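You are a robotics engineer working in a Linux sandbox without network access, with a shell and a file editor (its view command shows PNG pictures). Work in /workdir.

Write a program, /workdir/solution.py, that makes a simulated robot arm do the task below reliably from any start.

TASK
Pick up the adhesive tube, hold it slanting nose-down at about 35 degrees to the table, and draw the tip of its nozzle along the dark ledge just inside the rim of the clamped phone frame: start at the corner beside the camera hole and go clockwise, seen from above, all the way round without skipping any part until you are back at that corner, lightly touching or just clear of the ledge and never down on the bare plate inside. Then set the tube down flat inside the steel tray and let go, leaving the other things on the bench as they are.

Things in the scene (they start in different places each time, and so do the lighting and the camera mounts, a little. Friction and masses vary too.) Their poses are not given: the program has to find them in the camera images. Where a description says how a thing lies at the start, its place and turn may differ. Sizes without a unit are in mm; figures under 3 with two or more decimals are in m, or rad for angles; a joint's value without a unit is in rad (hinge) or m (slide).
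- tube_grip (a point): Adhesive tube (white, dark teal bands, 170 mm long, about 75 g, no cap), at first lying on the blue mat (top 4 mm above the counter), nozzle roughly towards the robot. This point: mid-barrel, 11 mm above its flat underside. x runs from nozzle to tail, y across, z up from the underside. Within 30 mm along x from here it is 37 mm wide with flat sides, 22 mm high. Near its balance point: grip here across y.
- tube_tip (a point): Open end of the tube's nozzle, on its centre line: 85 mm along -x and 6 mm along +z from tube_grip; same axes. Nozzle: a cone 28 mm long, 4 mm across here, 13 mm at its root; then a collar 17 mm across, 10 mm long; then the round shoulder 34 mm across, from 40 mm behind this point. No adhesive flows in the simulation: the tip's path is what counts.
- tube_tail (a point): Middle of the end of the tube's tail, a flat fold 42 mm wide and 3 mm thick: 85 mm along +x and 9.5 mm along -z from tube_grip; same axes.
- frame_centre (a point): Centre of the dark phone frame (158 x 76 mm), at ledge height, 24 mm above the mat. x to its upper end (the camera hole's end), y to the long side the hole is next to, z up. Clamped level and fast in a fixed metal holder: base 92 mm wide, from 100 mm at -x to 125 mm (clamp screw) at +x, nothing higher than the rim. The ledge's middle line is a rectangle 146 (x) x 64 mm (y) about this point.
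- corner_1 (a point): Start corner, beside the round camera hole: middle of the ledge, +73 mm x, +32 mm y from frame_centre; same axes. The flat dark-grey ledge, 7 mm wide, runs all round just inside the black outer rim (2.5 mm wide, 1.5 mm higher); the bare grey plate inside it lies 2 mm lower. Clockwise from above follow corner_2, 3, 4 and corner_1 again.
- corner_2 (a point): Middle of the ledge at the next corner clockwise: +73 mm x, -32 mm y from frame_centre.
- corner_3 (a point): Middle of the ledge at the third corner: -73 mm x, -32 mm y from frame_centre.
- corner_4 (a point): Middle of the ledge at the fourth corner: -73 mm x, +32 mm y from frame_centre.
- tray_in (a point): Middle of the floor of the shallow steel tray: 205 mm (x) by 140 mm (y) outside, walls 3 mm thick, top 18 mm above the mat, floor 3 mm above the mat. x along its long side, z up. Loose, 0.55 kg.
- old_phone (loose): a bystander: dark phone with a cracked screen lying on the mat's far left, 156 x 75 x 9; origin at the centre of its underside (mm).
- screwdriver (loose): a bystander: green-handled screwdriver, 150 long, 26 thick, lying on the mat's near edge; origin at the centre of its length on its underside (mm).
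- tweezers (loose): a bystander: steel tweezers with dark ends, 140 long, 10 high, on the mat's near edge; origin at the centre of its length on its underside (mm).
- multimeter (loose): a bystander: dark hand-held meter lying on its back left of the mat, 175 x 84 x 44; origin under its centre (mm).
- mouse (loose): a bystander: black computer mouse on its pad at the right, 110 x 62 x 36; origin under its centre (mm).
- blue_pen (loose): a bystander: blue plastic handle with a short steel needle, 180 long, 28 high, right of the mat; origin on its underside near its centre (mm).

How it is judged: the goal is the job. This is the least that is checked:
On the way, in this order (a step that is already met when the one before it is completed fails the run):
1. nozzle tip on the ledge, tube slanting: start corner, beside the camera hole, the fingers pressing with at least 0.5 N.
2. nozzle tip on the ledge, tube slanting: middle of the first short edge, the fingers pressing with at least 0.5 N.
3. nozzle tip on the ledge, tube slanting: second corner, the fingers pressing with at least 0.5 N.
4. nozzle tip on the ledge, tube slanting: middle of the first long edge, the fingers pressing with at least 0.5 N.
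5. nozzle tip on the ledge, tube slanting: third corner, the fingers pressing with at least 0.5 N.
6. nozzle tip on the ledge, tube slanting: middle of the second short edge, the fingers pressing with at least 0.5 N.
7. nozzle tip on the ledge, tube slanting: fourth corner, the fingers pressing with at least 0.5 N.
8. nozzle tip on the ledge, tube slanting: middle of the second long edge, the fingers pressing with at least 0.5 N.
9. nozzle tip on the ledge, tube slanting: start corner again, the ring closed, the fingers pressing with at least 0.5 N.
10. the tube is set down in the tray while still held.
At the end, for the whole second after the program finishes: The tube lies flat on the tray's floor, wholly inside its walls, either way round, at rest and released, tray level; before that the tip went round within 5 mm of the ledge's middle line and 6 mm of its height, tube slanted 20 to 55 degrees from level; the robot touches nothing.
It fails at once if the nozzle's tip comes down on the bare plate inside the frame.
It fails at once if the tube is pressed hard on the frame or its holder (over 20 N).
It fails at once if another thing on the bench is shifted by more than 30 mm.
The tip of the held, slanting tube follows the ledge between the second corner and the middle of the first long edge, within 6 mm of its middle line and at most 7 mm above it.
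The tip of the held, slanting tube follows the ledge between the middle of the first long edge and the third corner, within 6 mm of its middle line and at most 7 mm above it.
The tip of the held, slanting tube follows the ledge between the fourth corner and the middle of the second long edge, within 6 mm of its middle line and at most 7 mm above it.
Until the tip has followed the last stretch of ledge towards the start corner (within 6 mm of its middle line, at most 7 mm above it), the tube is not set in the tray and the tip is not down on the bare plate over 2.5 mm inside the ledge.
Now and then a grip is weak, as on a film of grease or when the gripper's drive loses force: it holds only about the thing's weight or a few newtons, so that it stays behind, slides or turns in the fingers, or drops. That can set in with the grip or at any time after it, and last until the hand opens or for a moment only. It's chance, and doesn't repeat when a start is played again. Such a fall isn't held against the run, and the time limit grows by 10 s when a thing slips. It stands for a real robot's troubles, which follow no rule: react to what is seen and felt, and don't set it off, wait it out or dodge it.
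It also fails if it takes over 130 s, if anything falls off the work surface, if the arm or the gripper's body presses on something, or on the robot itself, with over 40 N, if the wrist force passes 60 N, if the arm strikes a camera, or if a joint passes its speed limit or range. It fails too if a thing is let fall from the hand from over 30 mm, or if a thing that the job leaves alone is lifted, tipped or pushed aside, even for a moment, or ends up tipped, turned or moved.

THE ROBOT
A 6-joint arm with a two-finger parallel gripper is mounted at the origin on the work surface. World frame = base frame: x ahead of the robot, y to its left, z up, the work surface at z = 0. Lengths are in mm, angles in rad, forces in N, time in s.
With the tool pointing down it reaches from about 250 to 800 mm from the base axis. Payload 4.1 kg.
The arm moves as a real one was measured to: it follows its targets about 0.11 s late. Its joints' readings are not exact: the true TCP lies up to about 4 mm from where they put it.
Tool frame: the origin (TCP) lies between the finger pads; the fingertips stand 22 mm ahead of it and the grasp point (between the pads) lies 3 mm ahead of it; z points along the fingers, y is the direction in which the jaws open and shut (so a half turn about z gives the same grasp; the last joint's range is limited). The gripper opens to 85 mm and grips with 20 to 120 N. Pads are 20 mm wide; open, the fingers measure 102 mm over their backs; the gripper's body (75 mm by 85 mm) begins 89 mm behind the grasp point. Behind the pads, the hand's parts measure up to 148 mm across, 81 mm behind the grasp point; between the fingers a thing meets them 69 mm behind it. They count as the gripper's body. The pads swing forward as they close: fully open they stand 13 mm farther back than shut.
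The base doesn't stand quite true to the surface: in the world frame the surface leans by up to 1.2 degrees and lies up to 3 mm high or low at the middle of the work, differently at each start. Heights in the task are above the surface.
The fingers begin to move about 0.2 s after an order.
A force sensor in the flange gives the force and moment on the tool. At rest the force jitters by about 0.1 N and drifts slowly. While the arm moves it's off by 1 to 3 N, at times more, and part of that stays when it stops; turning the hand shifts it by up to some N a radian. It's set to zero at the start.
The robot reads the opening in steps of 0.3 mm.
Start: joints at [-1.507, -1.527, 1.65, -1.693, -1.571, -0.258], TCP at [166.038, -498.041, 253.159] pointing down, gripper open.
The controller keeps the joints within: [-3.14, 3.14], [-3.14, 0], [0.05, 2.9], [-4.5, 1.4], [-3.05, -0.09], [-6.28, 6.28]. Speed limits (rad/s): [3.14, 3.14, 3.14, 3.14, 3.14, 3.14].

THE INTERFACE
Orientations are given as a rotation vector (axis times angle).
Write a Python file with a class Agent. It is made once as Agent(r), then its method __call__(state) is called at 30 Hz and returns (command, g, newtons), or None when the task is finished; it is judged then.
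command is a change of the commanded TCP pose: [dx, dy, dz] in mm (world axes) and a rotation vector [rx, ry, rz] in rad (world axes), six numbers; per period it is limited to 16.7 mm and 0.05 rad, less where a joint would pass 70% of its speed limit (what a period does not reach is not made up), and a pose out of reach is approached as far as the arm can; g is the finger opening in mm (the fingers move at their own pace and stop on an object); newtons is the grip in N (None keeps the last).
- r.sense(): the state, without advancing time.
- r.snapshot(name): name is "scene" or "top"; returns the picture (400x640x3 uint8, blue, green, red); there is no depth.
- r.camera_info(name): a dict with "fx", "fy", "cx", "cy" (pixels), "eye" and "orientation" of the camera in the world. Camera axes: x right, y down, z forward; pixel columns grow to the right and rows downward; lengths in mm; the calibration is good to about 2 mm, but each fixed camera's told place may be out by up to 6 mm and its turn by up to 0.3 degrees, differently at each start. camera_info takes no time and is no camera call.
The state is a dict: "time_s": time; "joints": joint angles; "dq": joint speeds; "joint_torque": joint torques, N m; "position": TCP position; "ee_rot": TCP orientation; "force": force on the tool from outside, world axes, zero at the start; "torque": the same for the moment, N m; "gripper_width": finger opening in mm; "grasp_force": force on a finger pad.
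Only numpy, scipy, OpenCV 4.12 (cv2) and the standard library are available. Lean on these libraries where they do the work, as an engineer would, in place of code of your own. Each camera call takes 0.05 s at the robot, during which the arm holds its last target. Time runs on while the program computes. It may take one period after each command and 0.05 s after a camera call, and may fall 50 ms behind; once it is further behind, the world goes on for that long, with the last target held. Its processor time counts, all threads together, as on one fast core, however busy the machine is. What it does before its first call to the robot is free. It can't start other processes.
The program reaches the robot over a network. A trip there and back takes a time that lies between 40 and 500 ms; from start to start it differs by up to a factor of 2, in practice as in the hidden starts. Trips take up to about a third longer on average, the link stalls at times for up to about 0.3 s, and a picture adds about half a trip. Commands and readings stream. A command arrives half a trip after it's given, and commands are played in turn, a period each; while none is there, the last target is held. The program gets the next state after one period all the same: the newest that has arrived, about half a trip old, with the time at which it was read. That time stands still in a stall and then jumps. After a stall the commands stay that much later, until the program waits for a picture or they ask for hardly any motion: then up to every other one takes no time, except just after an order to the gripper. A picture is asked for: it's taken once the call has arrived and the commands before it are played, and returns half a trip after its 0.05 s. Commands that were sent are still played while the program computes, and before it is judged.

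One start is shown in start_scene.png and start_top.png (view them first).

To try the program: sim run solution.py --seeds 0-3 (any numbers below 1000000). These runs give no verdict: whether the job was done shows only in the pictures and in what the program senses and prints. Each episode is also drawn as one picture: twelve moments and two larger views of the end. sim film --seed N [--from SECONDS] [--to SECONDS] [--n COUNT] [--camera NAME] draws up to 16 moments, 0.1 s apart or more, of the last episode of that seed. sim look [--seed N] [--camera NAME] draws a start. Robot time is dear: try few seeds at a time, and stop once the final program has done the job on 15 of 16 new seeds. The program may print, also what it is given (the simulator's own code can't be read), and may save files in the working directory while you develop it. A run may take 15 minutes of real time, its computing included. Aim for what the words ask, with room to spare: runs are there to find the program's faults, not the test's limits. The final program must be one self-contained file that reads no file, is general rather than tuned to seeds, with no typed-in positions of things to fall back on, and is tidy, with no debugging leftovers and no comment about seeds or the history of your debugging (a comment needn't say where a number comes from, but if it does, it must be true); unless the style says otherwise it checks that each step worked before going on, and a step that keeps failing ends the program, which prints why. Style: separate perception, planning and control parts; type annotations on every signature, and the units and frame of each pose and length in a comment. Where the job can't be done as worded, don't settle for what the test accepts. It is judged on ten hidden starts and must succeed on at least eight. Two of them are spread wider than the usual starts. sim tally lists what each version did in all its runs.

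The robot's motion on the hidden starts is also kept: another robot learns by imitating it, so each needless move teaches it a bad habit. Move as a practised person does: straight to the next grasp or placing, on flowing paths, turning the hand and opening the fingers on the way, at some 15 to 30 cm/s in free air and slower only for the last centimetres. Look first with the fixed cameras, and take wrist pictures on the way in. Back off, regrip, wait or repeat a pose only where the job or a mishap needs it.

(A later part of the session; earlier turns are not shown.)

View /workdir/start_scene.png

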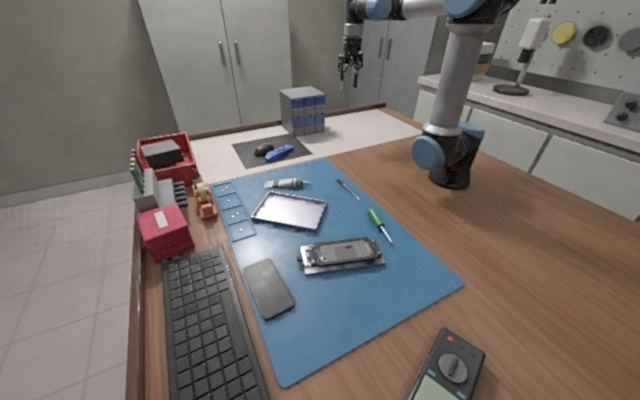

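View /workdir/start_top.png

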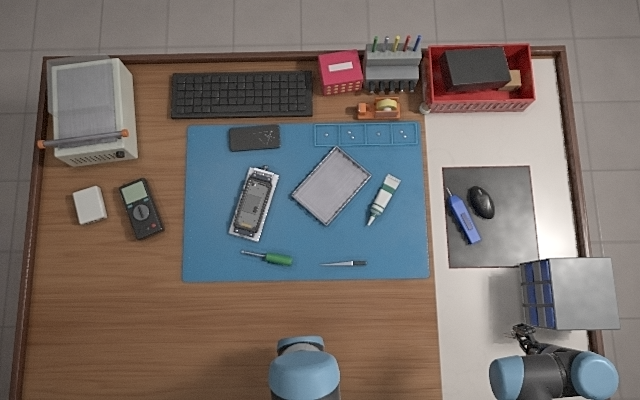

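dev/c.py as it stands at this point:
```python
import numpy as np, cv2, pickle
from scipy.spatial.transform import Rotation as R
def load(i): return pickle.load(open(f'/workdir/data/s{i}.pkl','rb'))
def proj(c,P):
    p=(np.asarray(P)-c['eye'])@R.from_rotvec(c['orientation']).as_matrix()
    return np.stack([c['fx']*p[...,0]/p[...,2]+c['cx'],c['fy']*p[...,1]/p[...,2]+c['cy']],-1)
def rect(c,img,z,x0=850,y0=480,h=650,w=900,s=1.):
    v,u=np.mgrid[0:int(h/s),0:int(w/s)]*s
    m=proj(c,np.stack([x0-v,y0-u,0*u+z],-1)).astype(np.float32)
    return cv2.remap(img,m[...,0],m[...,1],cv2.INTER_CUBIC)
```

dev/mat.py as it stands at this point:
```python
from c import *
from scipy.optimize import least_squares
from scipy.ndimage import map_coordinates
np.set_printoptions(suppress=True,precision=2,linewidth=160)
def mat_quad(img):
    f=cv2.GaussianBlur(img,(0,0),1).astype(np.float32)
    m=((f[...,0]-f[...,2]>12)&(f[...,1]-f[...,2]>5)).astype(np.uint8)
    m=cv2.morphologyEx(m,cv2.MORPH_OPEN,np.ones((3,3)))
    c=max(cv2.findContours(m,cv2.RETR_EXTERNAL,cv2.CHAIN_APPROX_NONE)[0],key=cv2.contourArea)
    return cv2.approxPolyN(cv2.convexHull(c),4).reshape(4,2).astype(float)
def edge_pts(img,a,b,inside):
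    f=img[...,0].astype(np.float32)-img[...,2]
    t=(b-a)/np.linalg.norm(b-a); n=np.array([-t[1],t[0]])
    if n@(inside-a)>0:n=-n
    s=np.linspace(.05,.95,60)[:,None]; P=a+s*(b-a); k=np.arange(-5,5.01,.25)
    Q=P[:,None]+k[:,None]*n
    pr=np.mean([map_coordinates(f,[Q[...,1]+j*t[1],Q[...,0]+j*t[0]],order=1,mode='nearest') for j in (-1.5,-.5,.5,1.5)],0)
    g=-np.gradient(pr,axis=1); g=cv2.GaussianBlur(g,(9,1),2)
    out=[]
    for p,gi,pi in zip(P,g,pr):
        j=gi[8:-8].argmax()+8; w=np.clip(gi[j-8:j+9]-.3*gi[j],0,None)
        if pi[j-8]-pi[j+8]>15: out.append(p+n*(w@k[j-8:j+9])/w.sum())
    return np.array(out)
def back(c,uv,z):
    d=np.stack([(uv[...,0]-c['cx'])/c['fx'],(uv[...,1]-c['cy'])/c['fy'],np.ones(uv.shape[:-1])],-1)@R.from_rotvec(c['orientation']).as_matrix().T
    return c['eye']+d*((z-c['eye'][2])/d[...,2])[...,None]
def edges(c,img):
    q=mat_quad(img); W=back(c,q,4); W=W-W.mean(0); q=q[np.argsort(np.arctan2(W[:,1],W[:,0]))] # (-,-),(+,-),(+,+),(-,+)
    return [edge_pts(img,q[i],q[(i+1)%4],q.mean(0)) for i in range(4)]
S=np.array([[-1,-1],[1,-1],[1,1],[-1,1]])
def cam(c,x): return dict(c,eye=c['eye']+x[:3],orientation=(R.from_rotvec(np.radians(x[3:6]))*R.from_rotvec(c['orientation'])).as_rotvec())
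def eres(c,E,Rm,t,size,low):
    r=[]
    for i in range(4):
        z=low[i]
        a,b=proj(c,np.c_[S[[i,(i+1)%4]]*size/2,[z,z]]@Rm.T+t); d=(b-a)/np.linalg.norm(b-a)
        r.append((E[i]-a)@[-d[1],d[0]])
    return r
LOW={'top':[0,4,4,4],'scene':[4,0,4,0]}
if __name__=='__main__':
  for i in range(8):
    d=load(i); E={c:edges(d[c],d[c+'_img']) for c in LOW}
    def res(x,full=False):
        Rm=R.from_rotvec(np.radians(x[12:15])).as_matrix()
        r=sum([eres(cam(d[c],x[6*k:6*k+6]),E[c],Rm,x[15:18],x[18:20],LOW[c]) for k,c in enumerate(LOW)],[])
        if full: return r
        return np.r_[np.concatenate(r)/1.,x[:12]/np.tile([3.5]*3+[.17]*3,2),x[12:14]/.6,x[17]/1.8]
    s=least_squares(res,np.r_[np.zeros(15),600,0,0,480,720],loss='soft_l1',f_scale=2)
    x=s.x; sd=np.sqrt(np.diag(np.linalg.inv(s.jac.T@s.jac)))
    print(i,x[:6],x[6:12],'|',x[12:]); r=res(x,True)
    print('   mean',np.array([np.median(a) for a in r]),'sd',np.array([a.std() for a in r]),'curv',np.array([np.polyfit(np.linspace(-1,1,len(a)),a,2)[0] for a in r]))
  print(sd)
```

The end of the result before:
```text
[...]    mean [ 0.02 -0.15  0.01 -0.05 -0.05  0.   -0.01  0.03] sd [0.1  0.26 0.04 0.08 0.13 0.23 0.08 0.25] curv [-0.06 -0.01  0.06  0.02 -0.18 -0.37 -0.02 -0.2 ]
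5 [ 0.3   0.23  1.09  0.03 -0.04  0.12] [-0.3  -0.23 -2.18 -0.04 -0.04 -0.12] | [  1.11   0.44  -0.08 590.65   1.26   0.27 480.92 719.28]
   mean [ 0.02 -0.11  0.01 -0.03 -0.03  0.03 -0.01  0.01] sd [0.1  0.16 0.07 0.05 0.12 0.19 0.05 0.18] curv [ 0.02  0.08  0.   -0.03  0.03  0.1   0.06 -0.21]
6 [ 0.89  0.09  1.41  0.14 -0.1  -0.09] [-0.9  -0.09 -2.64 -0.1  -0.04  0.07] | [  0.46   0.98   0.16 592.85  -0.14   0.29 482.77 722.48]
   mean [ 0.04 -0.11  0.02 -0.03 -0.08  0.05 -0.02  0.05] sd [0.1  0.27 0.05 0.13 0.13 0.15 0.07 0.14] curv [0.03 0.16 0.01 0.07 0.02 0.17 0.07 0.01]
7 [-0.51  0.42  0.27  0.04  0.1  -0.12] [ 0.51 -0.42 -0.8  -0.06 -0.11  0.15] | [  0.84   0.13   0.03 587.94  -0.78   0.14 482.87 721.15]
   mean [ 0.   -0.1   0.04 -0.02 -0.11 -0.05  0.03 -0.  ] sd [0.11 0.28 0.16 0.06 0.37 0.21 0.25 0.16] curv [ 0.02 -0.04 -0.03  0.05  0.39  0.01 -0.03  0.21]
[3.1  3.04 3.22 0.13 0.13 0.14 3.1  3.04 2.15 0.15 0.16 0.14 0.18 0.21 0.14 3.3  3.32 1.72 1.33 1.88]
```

```bash
cd /workdir/dev; cat > mklook.py <<'E'
from mat import *
d0=load(0); out=[]
for s in range(48):
    d={}
    for c in LOW:
        img=cv2.imread(f'../data/look_{s}_{c}.png'); E=edges(d0[c],img)
        f=lambda x: np.r_[np.concatenate(eres(cam(d0[c],x),E,np.eye(3),np.array([590,0,0]),np.array([481.,720.5]),LOW[c])),x[:3]/200]
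        r=least_squares(f,np.zeros(6),loss='soft_l1',f_scale=.3)
        d[c]=cam(d0[c],r.x); d[c+'_img']=img
        if r.cost>10: print(s,c,r.cost,[len(e) for e in E])
    out.append(d)
pickle.dump(out,open('../data/looks.pkl','wb'))
for c in LOW:
  im=[rect(d[c],d[c+'_img'],4,h=520,x0=850,y0=380,w=760,s=2.6) for d in out[12:]]
  cv2.imwrite(f'/tmp/{c}.png',np.vstack([np.hstack(im[i*6:i*6+6]) for i in range(6)]))
E
python3 mklook.py
```

View /tmp/top.png

View /tmp/scene.png

```text
Traceback (most recent call last):
  File "/workdir/dev/mklook.py", line 8, in <module>
    r=least_squares(f,np.zeros(6),loss='soft_l1',f_scale=.3)
  File "/workdir/dev/mklook.py", line 7, in <lambda>
    f=lambda x: np.r_[np.concatenate(eres(cam(d0[c],x),E,np.eye(3),np.array([590,0,0]),np.array([481.,720.5]),LOW[c])),x[:3]/200]
                                     ~~~~^^^^^^^^^^^^^^^^^^^^^^^^^^^^^^^^^^^^^^^^^^^^^^^^^^^^^^^^^^^^^^^^^^^^^^^^^^^^
  File "/workdir/dev/mat.py", line 37, in eres
    r.append((E[i]-a)@[-d[1],d[0]])
              ~~~~^~
ValueError: operands could not be broadcast together with shapes (0,) (2,)
```

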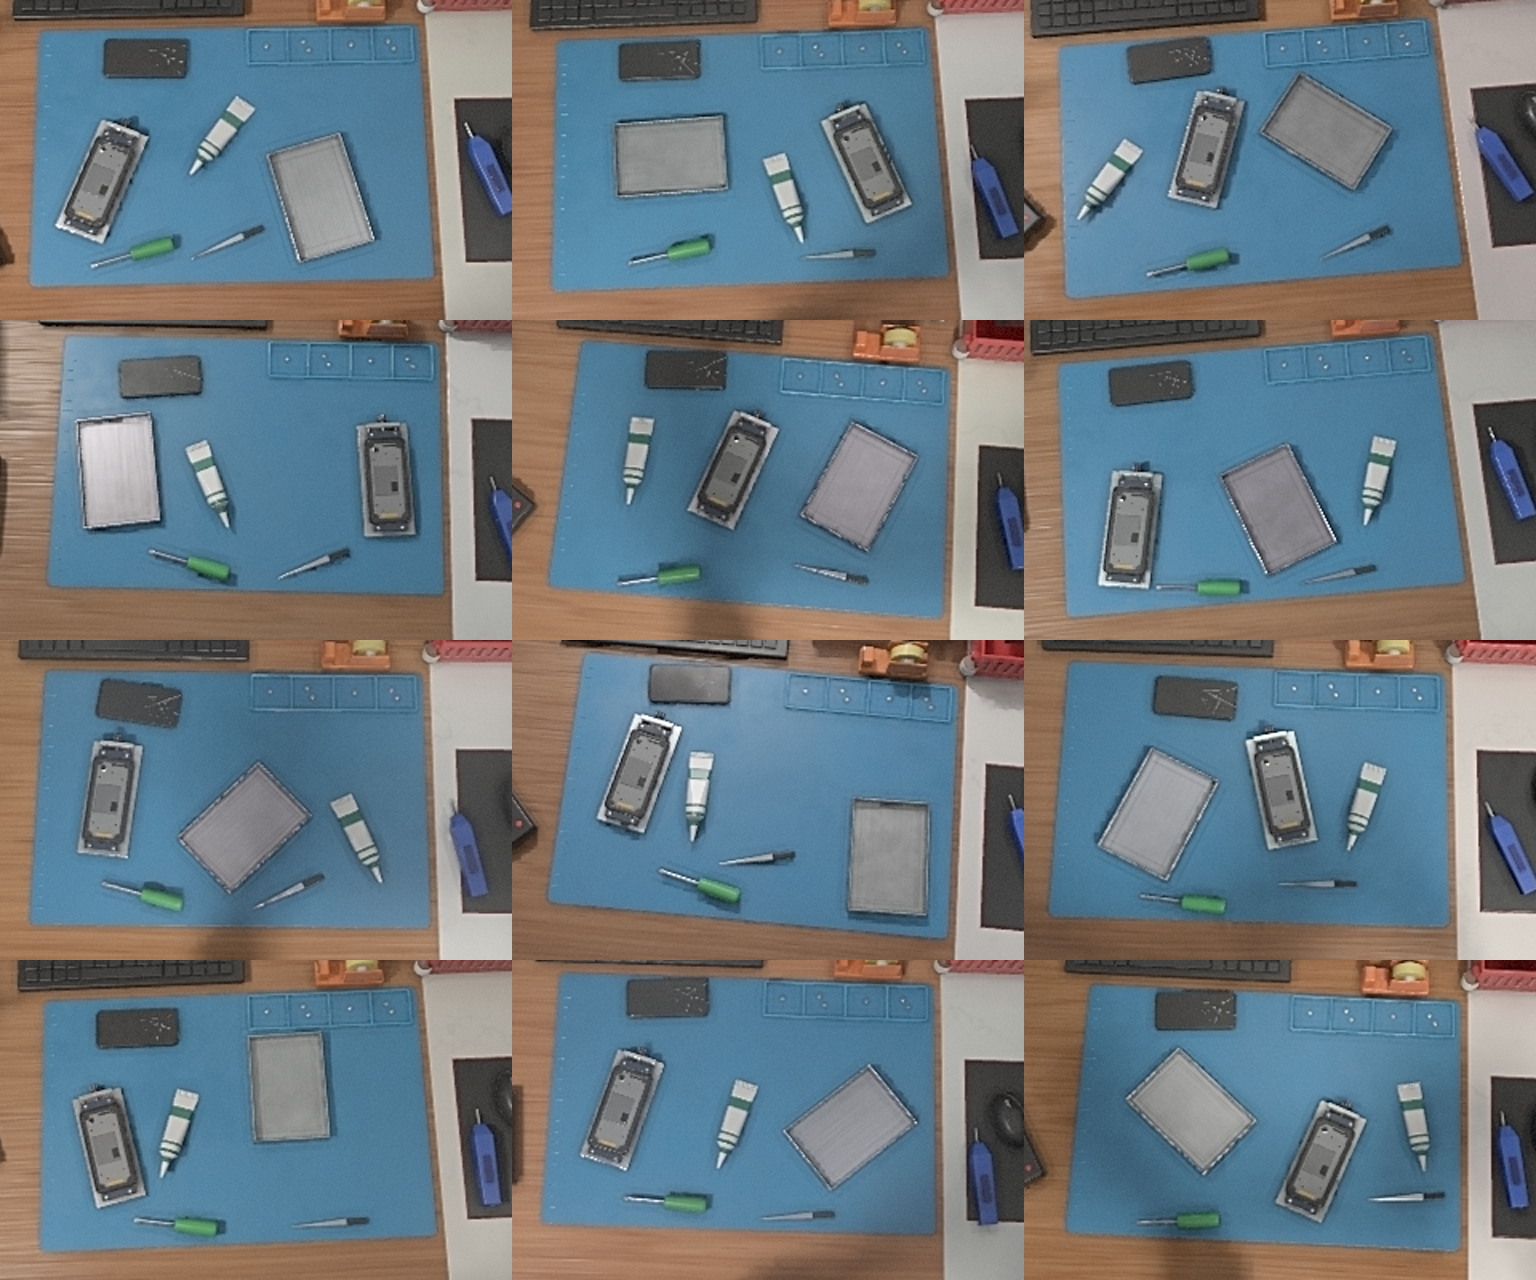

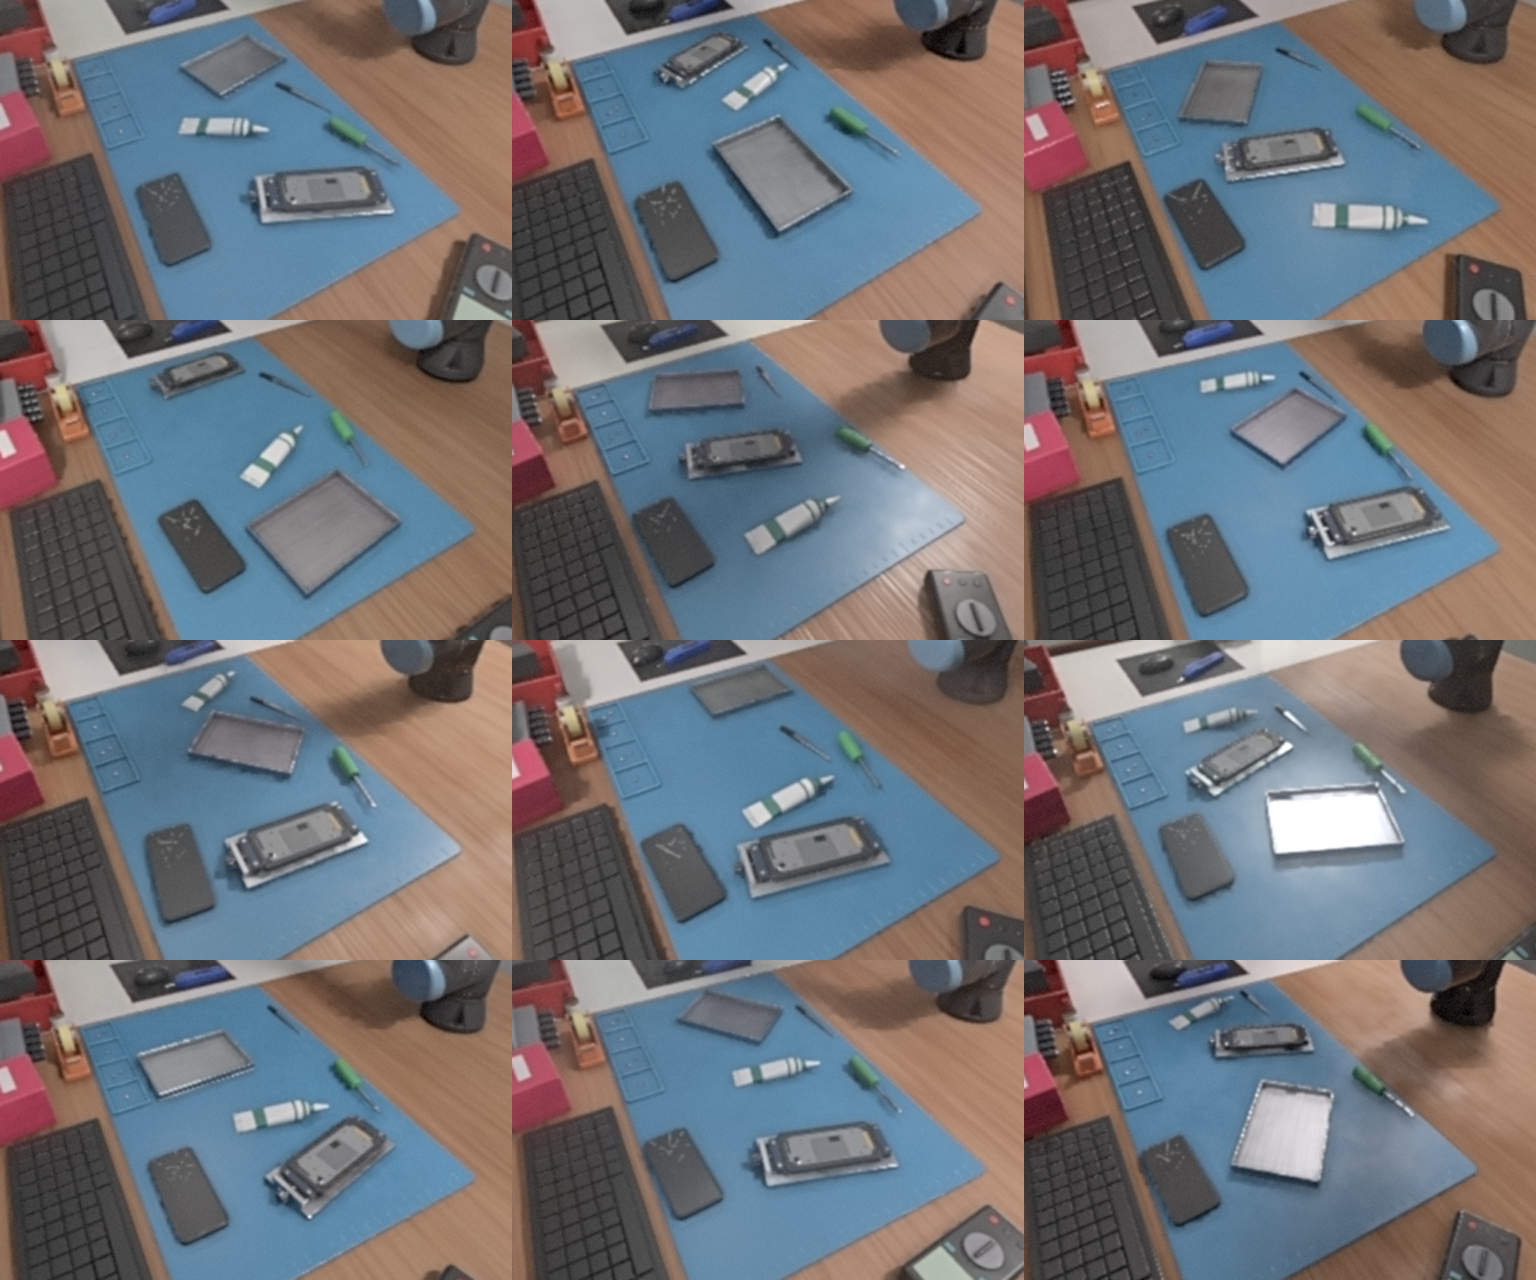

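```bash
cd /workdir/dev; cat > /tmp/t.py <<'E'
import sys; sys.path.insert(0,'/workdir/dev')
from mat import *
d0=load(0); o=[]
for s in range(48):
    for c in LOW:
        img=cv2.imread(f'../data/look_{s}_{c}.png'); E=edges(d0[c],img)
        if min(map(len,E))<45:
            print(s,c,[len(e) for e in E]); cv2.polylines(img,[mat_quad(img).astype(np.int32)],True,(0,0,255)); o.append(img)
while len(o)%3:o.append(o[0]*0)
cv2.imwrite('/tmp/a.png',np.vstack([np.hstack(o[i:i+3]) for i in range(0,len(o),3)]))
E
python3 /tmp/t.py
```

View /tmp/a.png

```text
8 scene [9, 0, 0, 13]
29 scene [39, 60, 60, 60]
33 scene [0, 0, 58, 2]
34 scene [0, 1, 44, 55]
37 scene [0, 0, 0, 44]
```

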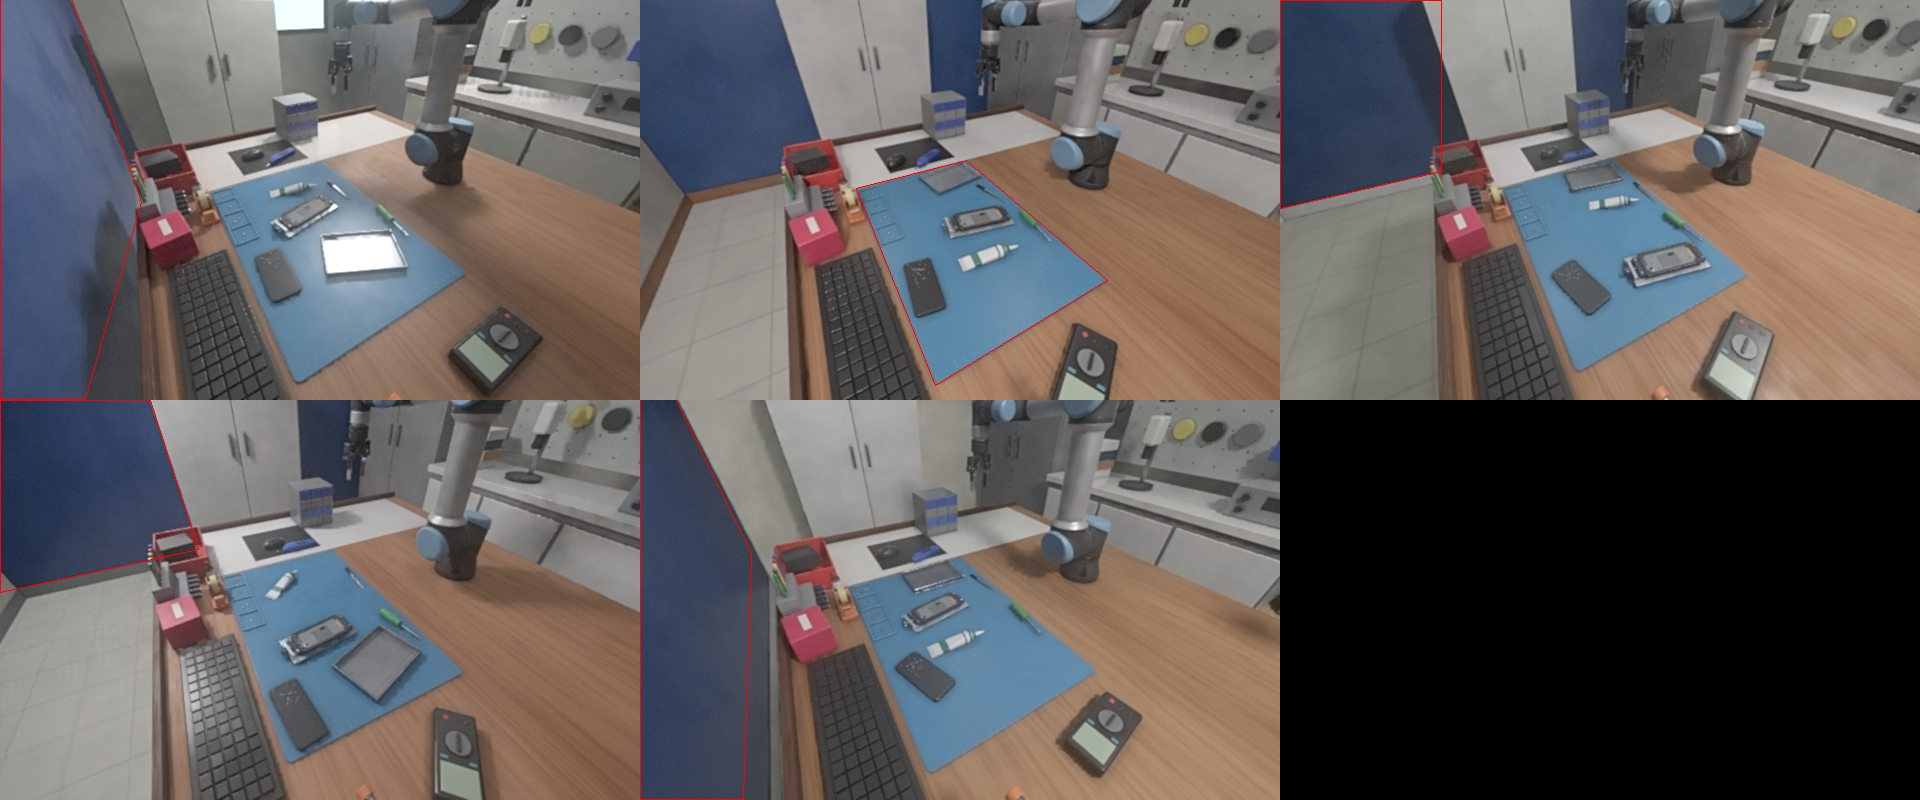

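```bash
cd /workdir/dev; sed -i 's/    m=cv2.morphologyEx(m,cv2.MORPH_OPEN/    m[:,:140]=0; m[:90]=0\n&/' mat.py; python3 mklook.py
```

View /tmp/top.png

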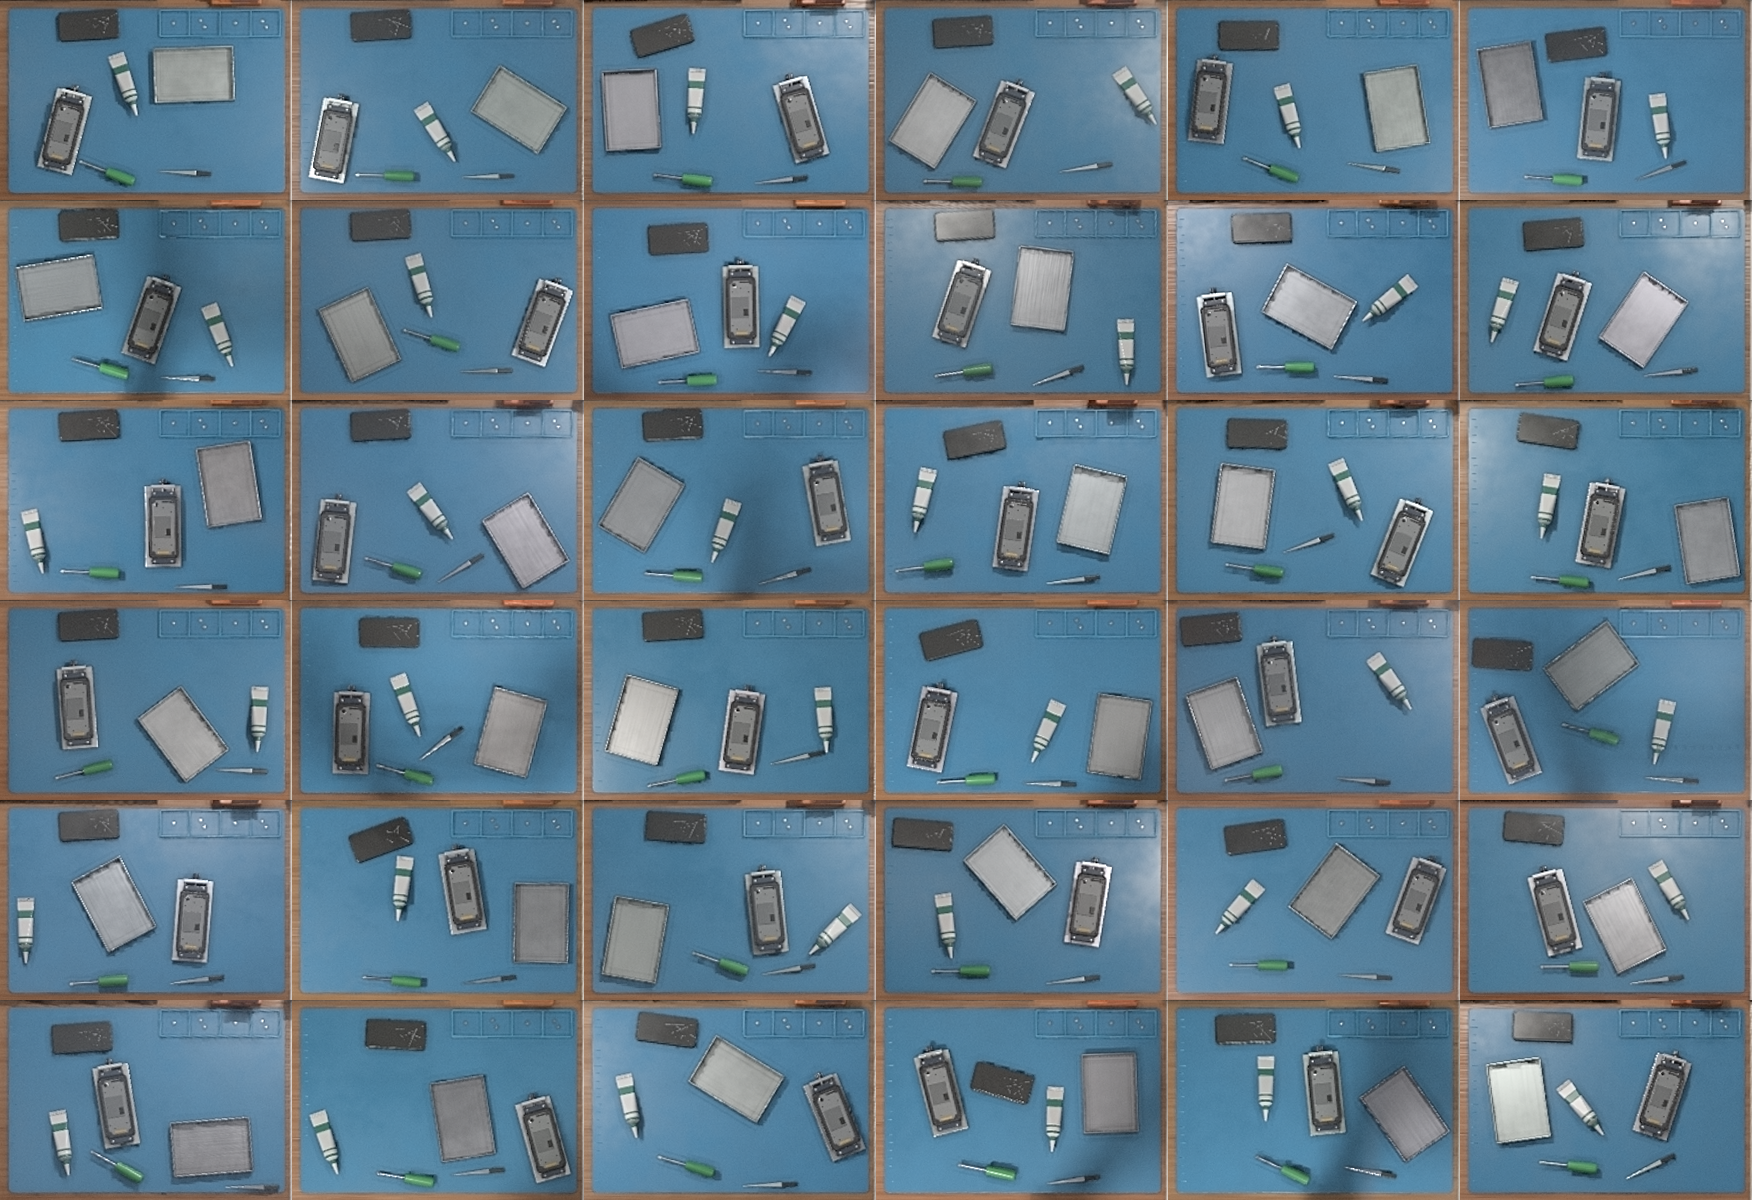

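```bash
cd /workdir/dev; cat > avg.py <<'E'
from c import *
import time
L=pickle.load(open('../data/looks.pkl','rb'))
MAT=(160,125,75)
def draw(size,parts,s):
    # x to right, y down (flipped)
    k=8; im=np.zeros((int(size[1]/s)*k,int(size[0]/s)*k,3),np.float32); im[:]=MAT; h,w=im.shape[:2]
    for x0,x1,hw0,hw1,col in parts:
        p=np.array([[x0,-hw0],[x1,-hw1],[x1,hw1],[x0,hw0]])/s*k+[w/2,h/2]
        cv2.fillConvexPoly(im,p.astype(np.int32),col)
    return cv2.resize(im,None,fx=1/k,fy=1/k,interpolation=cv2.INTER_AREA)
W=(200,200,200);G=(100,120,65)
T={'frame':draw((230,110),[(-100,110,46,46,(150,)*3),(-92,92,28,28,(75,)*3),(-79,79,38,38,(60,)*3),(-70,70,28.5,28.5,(125,)*3)],5),
'tube':draw((190,60),[(-85,-57,2,6.5,W),(-57,-45,8.5,12,G),(-45,85,17,21,W),(33,53,19,20,G)],5)}
def patch(c,img,p,z,size,s):
    v,u=np.mgrid[0:size[1]/s,0:size[0]/s]; u=(u-(u.shape[1]-1)/2)*s; v=-(v-(v.shape[0]-1)/2)*s
    cs,sn=np.cos(p[2]),np.sin(p[2])
    m=proj(c,np.stack([p[0]+cs*u-sn*v,p[1]+sn*u+cs*v,0*u+z],-1)).astype(np.float32)
    return cv2.remap(img.astype(np.float32),m[...,0],m[...,1],cv2.INTER_CUBIC)
from scipy.optimize import minimize
if __name__=='__main__':
  out={}
  for name,z,size in (('frame',27,(260,130)),('tube',20,(200,70))):
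    P=[]
    for d in L:
        best=(-1,)
        im=cv2.GaussianBlur(d['top_img'],(0,0),.8)
        for a in np.radians(np.arange(-50,51,5)):
            r=cv2.matchTemplate(patch(d['top'],im,(590,0,a),z,(800,800),5),T[name],cv2.TM_CCOEFF_NORMED)
            _,v,_,l=cv2.minMaxLoc(r); u=(l[0]-(r.shape[1]-1)/2)*5; w=-(l[1]-(r.shape[0]-1)/2)*5
            if v>best[0]: best=(v,590+np.cos(a)*u-np.sin(a)*w,np.sin(a)*u+np.cos(a)*w,a)
        P.append(best[1:])
    P=np.array(P); sz=(170,84) if name=='frame' else (180,50)
    for it in range(3):
        A=np.mean([patch(d['top'],d['top_img'],p,z,sz,2) for d,p in zip(L,P)],0); A-=A.mean((0,1))
        for i,d in enumerate(L):
            def f(x):
                b=patch(d['top'],d['top_img'],P[i]+x*[1,1,.015],z,sz,2); b-=b.mean((0,1)); return -(A*b).sum()/np.linalg.norm(b)/np.linalg.norm(A)
            P[i]+=minimize(f,np.zeros(3),method='Nelder-Mead',options=dict(initial_simplex=np.r_[np.zeros((1,3)),np.eye(3)*1.5],xatol=.03)).x*[1,1,.015]
    out[name]=P; print(name,P.min(0),P.max(0))
    o=[]
    for c in ('top','scene'):
        idx=[i for i in range(48) if c=='top' or P[i,1]>130]
        A=np.mean([patch(L[i][c],L[i][c+'_img'],P[i],z,size,1/6) for i in idx],0)
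        A=np.clip(A+1.0*(A-cv2.GaussianBlur(A,(0,0),10)),0,255).astype(np.uint8).copy()
        h,w=A.shape[:2]
        for x in range(-120,121,10):
            cv2.line(A,(w//2+x*6,0),(w//2+x*6,12),(0,255,255)); cv2.putText(A,str(x),(w//2+x*6-12,26),0,.4,(0,255,255))
            cv2.line(A,(0,h//2-x*6),(12,h//2-x*6),(0,255,255)); cv2.putText(A,str(x),(14,h//2-x*6+4),0,.4,(0,255,255))
        o.append(A)
    cv2.imwrite(f'/tmp/{name}.png',np.vstack(o))
  pickle.dump(out,open('../data/poses.pkl','wb'))
E
time python3 avg.py
```

View /tmp/frame.png

View /tmp/tube.png

```text
frame [ 4.73328946e+02 -2.71577577e+02 -3.79468727e-01] [6.25621573e+02 2.70014442e+02 3.76042778e-01]
tube [ 453.71301822 -297.0458793    -0.90065253] [632.17906399 310.92011618   0.6732125 ]

real	0m23.868s
user	0m23.842s
sys	0m2.681s
```

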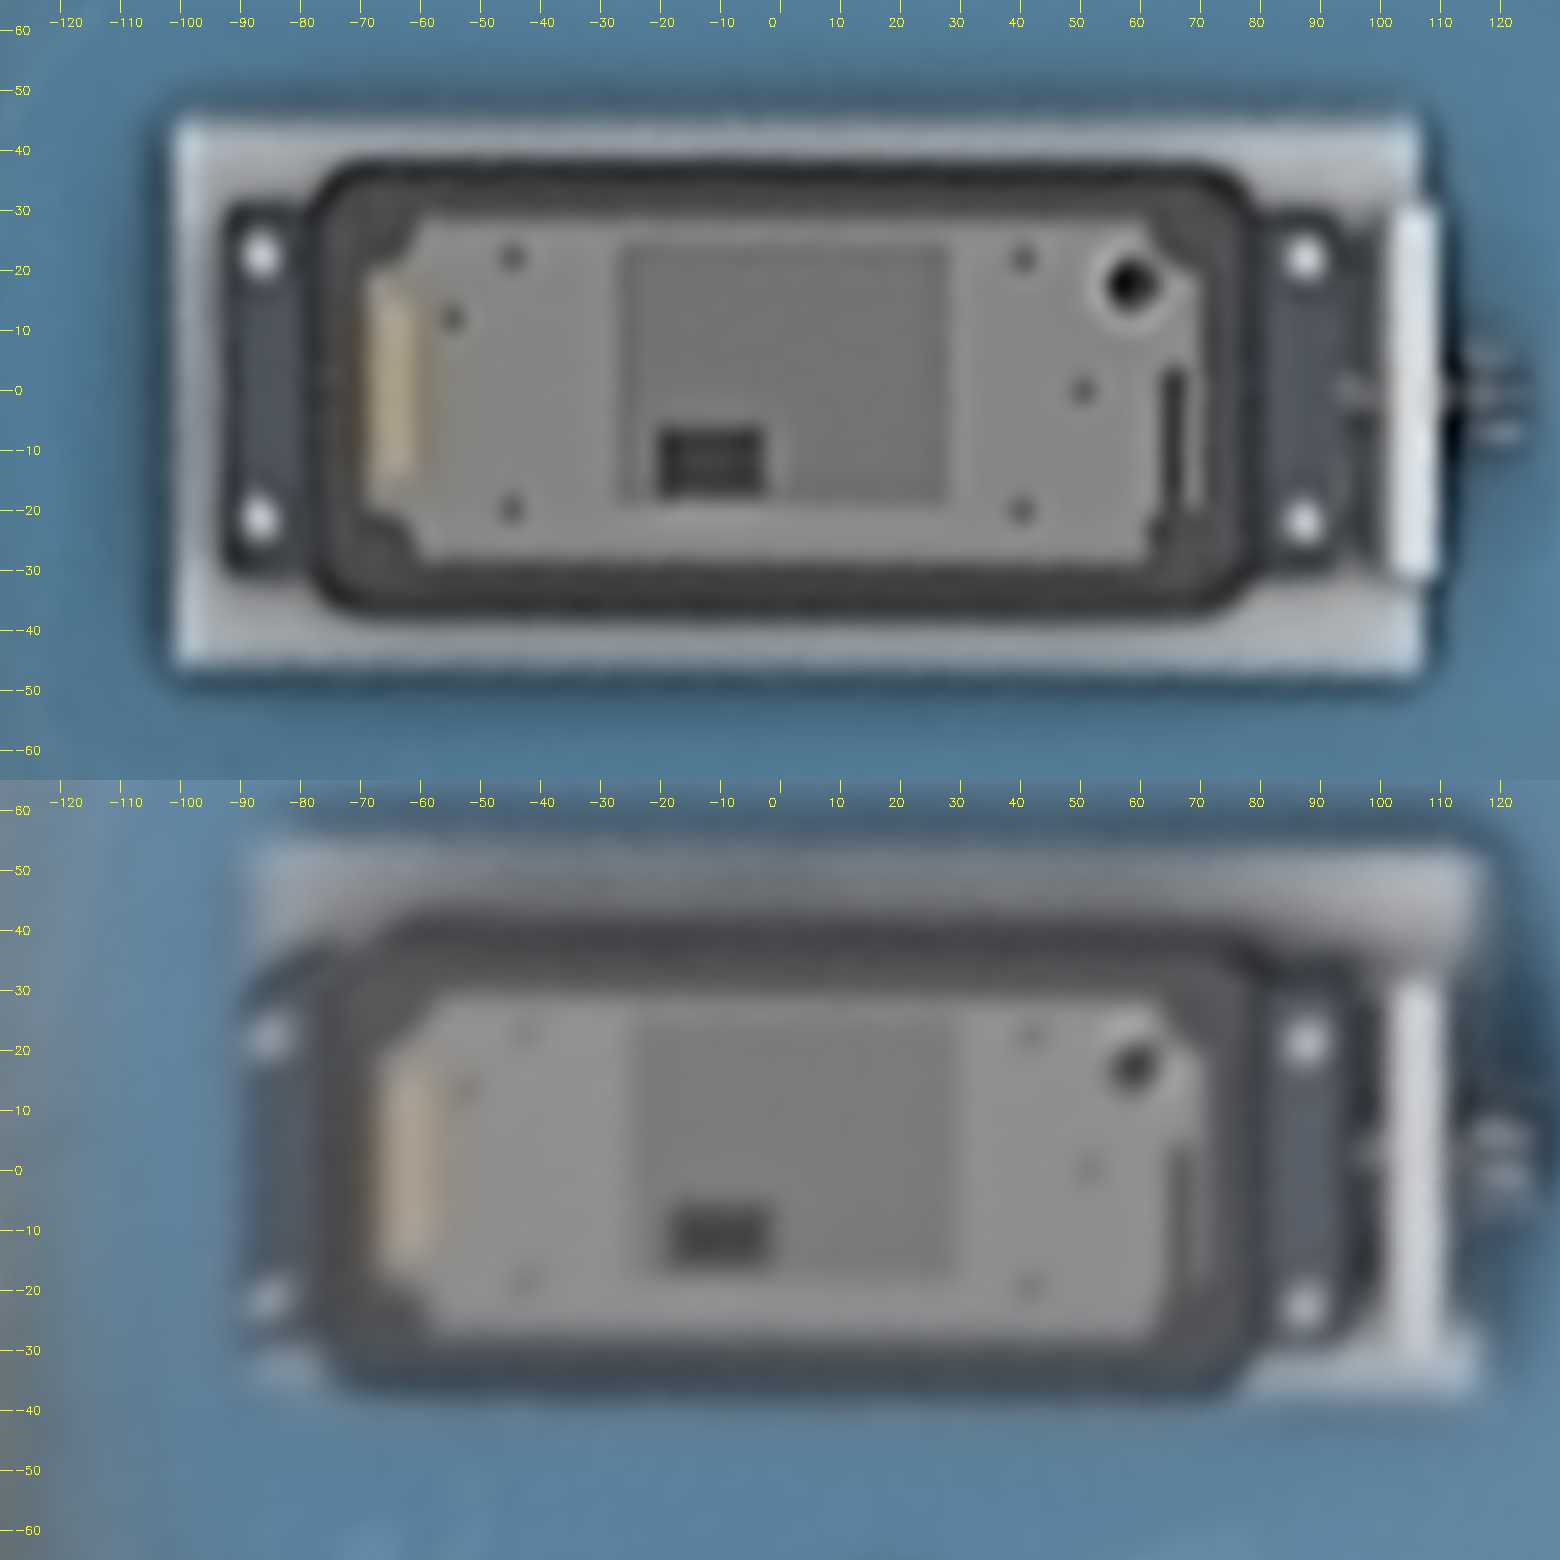

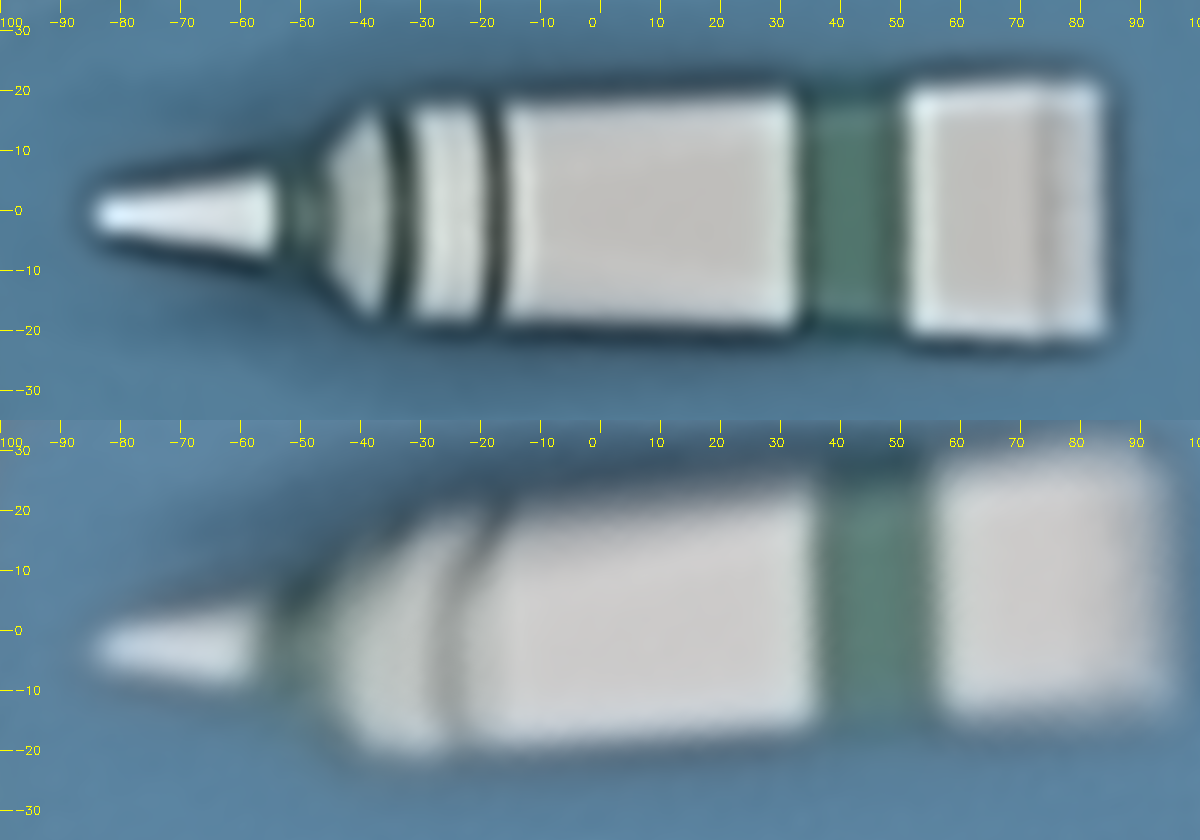

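```bash
cd /workdir/dev; cat > vis.py <<'E'
import numpy as np
from scipy.spatial.transform import Rotation as R
np.set_printoptions(linewidth=200,suppress=True)
def caps(p,z):
    P5=p-286*z; q1=np.arctan2(P5[1],P5[0])-np.arcsin(133.3/np.hypot(*P5[:2]))
    e=np.array([np.cos(q1),np.sin(q1),0]); n=np.array([-e[1],e[0],0]); w=np.cross(z,n); w/=np.linalg.norm(w)
    P4=P5-99.7*w; P3=P4-133.3*n; S=np.array([0,0,162.5]); D=np.linalg.norm(P3-S)
    a=np.arcsin((P3-S)[2]/D)+np.arccos(np.clip((425**2+D*D-392.2**2)/(850*D),-1,1)); El=S+425*(np.cos(a)*e+[0,0,np.sin(a)])
    return [(p-100*z,p-190*z,43),(p-190*z,P5-45*z,42),(P5,P4-45*w,42),(P4,P3-45*n,45),(P3,El,48),(El,El+180*n,62)],D
def clear(pt,eye,C):
    ray=pt+np.linspace(0,.7,200)[:,None]*(eye-pt); m=1e9
    for a,b,r in C:
        t=np.clip((ray-a)@(b-a)/((b-a)@(b-a)),0,1); m=min(m,np.linalg.norm(ray-a-t[:,None]*(b-a),axis=1).min()-r)
    return m
H=np.arange(0,360,15)
print('nozzle heading'.ljust(22),H)
for beta in (25,35,45):
  for x in (550,690):
    for y in (-250,0,130,300):
        o=[]
        for h in np.radians(H):
            Rt=R.from_euler('ZY',[h+np.pi,-np.radians(35)]).as_matrix()
            g=np.array([x,y,45.])-Rt@[-85,0,6]; z=Rt@[-np.sin(np.radians(beta)),0,-np.cos(np.radians(beta))]
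            C,D=caps(g-10*z,z); o.append(clear(g+Rt@[-50,0,14],np.array([275,-40,1440.]),C))
        print(f'{beta} {x} {y}'.ljust(22),np.array(o).astype(int))
E
python3 vis.py
```

```text
nozzle heading         [  0  15  30  45  60  75  90 105 120 135 150 165 180 195 210 225 240 255 270 285 300 315 330 345]
25 550 -250            [-40 -41 -41 -39 -40 -41 -40 -41 -39 -40 -40 -39 -41 -40 -41 -40 -40 -41 -41 -40 -40 -41 -41 -40]
25 550 0               [-38 -39 -31 -24 -18 -18 -19 -19 -19 -19 -19 -19 -18 -18 -18 -18 -17 -17 -17 -17 -17 -17 -23 -31]
25 550 130             [-26 -33 -41 -35 -27 -20 -12  -6  -6  -7  -7  -8  -8  -9  -9  -9  -9  -9  -9  -9  -9  -9 -11 -18]
25 550 300             [-29 -29 -28 -34 -33 -26 -25 -24 -24 -24 -25 -25 -26 -26 -27 -27 -27 -28 -28 -28 -29 -29 -29 -30]
25 690 -250            [-37 -37 -38 -39 -40 -41 -41 -41 -41 -41 -41 -41 -41 -41 -41 -40 -39 -39 -38 -37 -36 -36 -36 -36]
25 690 0               [-38 -37 -37 -36 -35 -34 -34 -34 -34 -34 -34 -34 -35 -35 -35 -35 -35 -36 -36 -37 -38 -38 -38 -38]
25 690 130             [-42 -41 -40 -40 -39 -38 -37 -36 -37 -37 -37 -37 -38 -38 -38 -38 -38 -39 -39 -40 -41 -41 -41 -42]
25 690 300             [-32 -32 -32 -33 -35 -36 -37 -37 -38 -38 -38 -38 -38 -38 -37 -37 -37 -36 -35 -34 -34 -33 -32 -32]
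35 550 -250            [-11  -3   1   2   0  -5  -8 -16 -26 -36 -37 -27 -20 -29 -39 -37 -24 -10  -3 -11 -22 -36 -36 -23]
35 550 0               [-34 -40 -30 -23 -20 -19 -22 -28 -38 -39 -33 -31 -31 -35 -41 -39 -28 -15  -1  11   5  -1 -10 -21]
35 550 130             [-15 -27 -40 -38 -38 -35 -35 -38 -39 -43 -35 -30 -27 -28 -31 -37 -43 -32 -19  -5   8   9   2  -5]
35 550 300             [ -2 -12 -24 -37 -34 -25 -29 -29 -39 -37 -27 -18 -12  -9  -9 -11 -17 -25 -35 -41 -27 -13   0   7]
35 690 -250            [-24 -15  -8  -8  -6  -7 -12 -19 -25 -27 -25 -20 -13  -6  -9 -20 -33 -42 -29 -17 -14 -26 -40 -35]
35 690 0               [-38 -36 -37 -29 -25 -25 -28 -31 -37 -37 -27 -17  -6  -4 -10 -18 -29 -41 -34 -20  -8  -3 -13 -24]
35 690 130             [-23 -36 -36 -36 -40 -37 -38 -39 -39 -31 -22 -13  -2   1  -1  -8 -17 -28 -40 -35 -21  -8  -1 -11]
35 690 300             [ -9 -21 -34 -37 -24 -29 -42 -33 -28 -23 -16  -6   4  14  15   7   0  -7 -14 -27 -40 -35 -23 -13]
45 550 -250            [  5  13  22  29  36  32  21  13   7   4   4   7  12  10  -8 -32 -31  -2  13   5   0 -13 -14  -1]
45 550 0               [  1   0   4   8  15  21  13   3 -11 -23 -19  -6   7  15   4 -11 -32 -33  -6  22  22  15   9   4]
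45 550 130             [  4  -1 -11  -4   2   9   8  -3 -12 -28 -25  -8   8  20   2 -13 -27 -37 -38 -12  16  26  19  11]
45 550 300             [ 11   1  -9 -29 -26 -13  -8 -12 -18 -30 -25  -4  15  21   2 -14 -30 -43 -42 -37 -32  -5  21  22]
45 690 -250            [ -5   4  15  26  36  30  26  25  26  28  30  32  34  23   9  -1 -23 -38 -11   9  -1 -14 -36 -21]
45 690 0               [-29 -22  -5   4  14  16  13   2  -1   2  10  20  29  22   4  -9 -21 -28 -37  -9  17  11   1  -8]
45 690 130             [ -8 -28 -27  -8   2   7   3  -1 -10  -6   5  19  31  22   4 -12 -26 -36 -41 -35  -7  20  12   1]
45 690 300             [  1 -10 -28 -39 -22 -11 -10 -10 -17 -11   5  22  38  27   9  -9 -26 -40 -44 -40 -41 -21   5  14]
```

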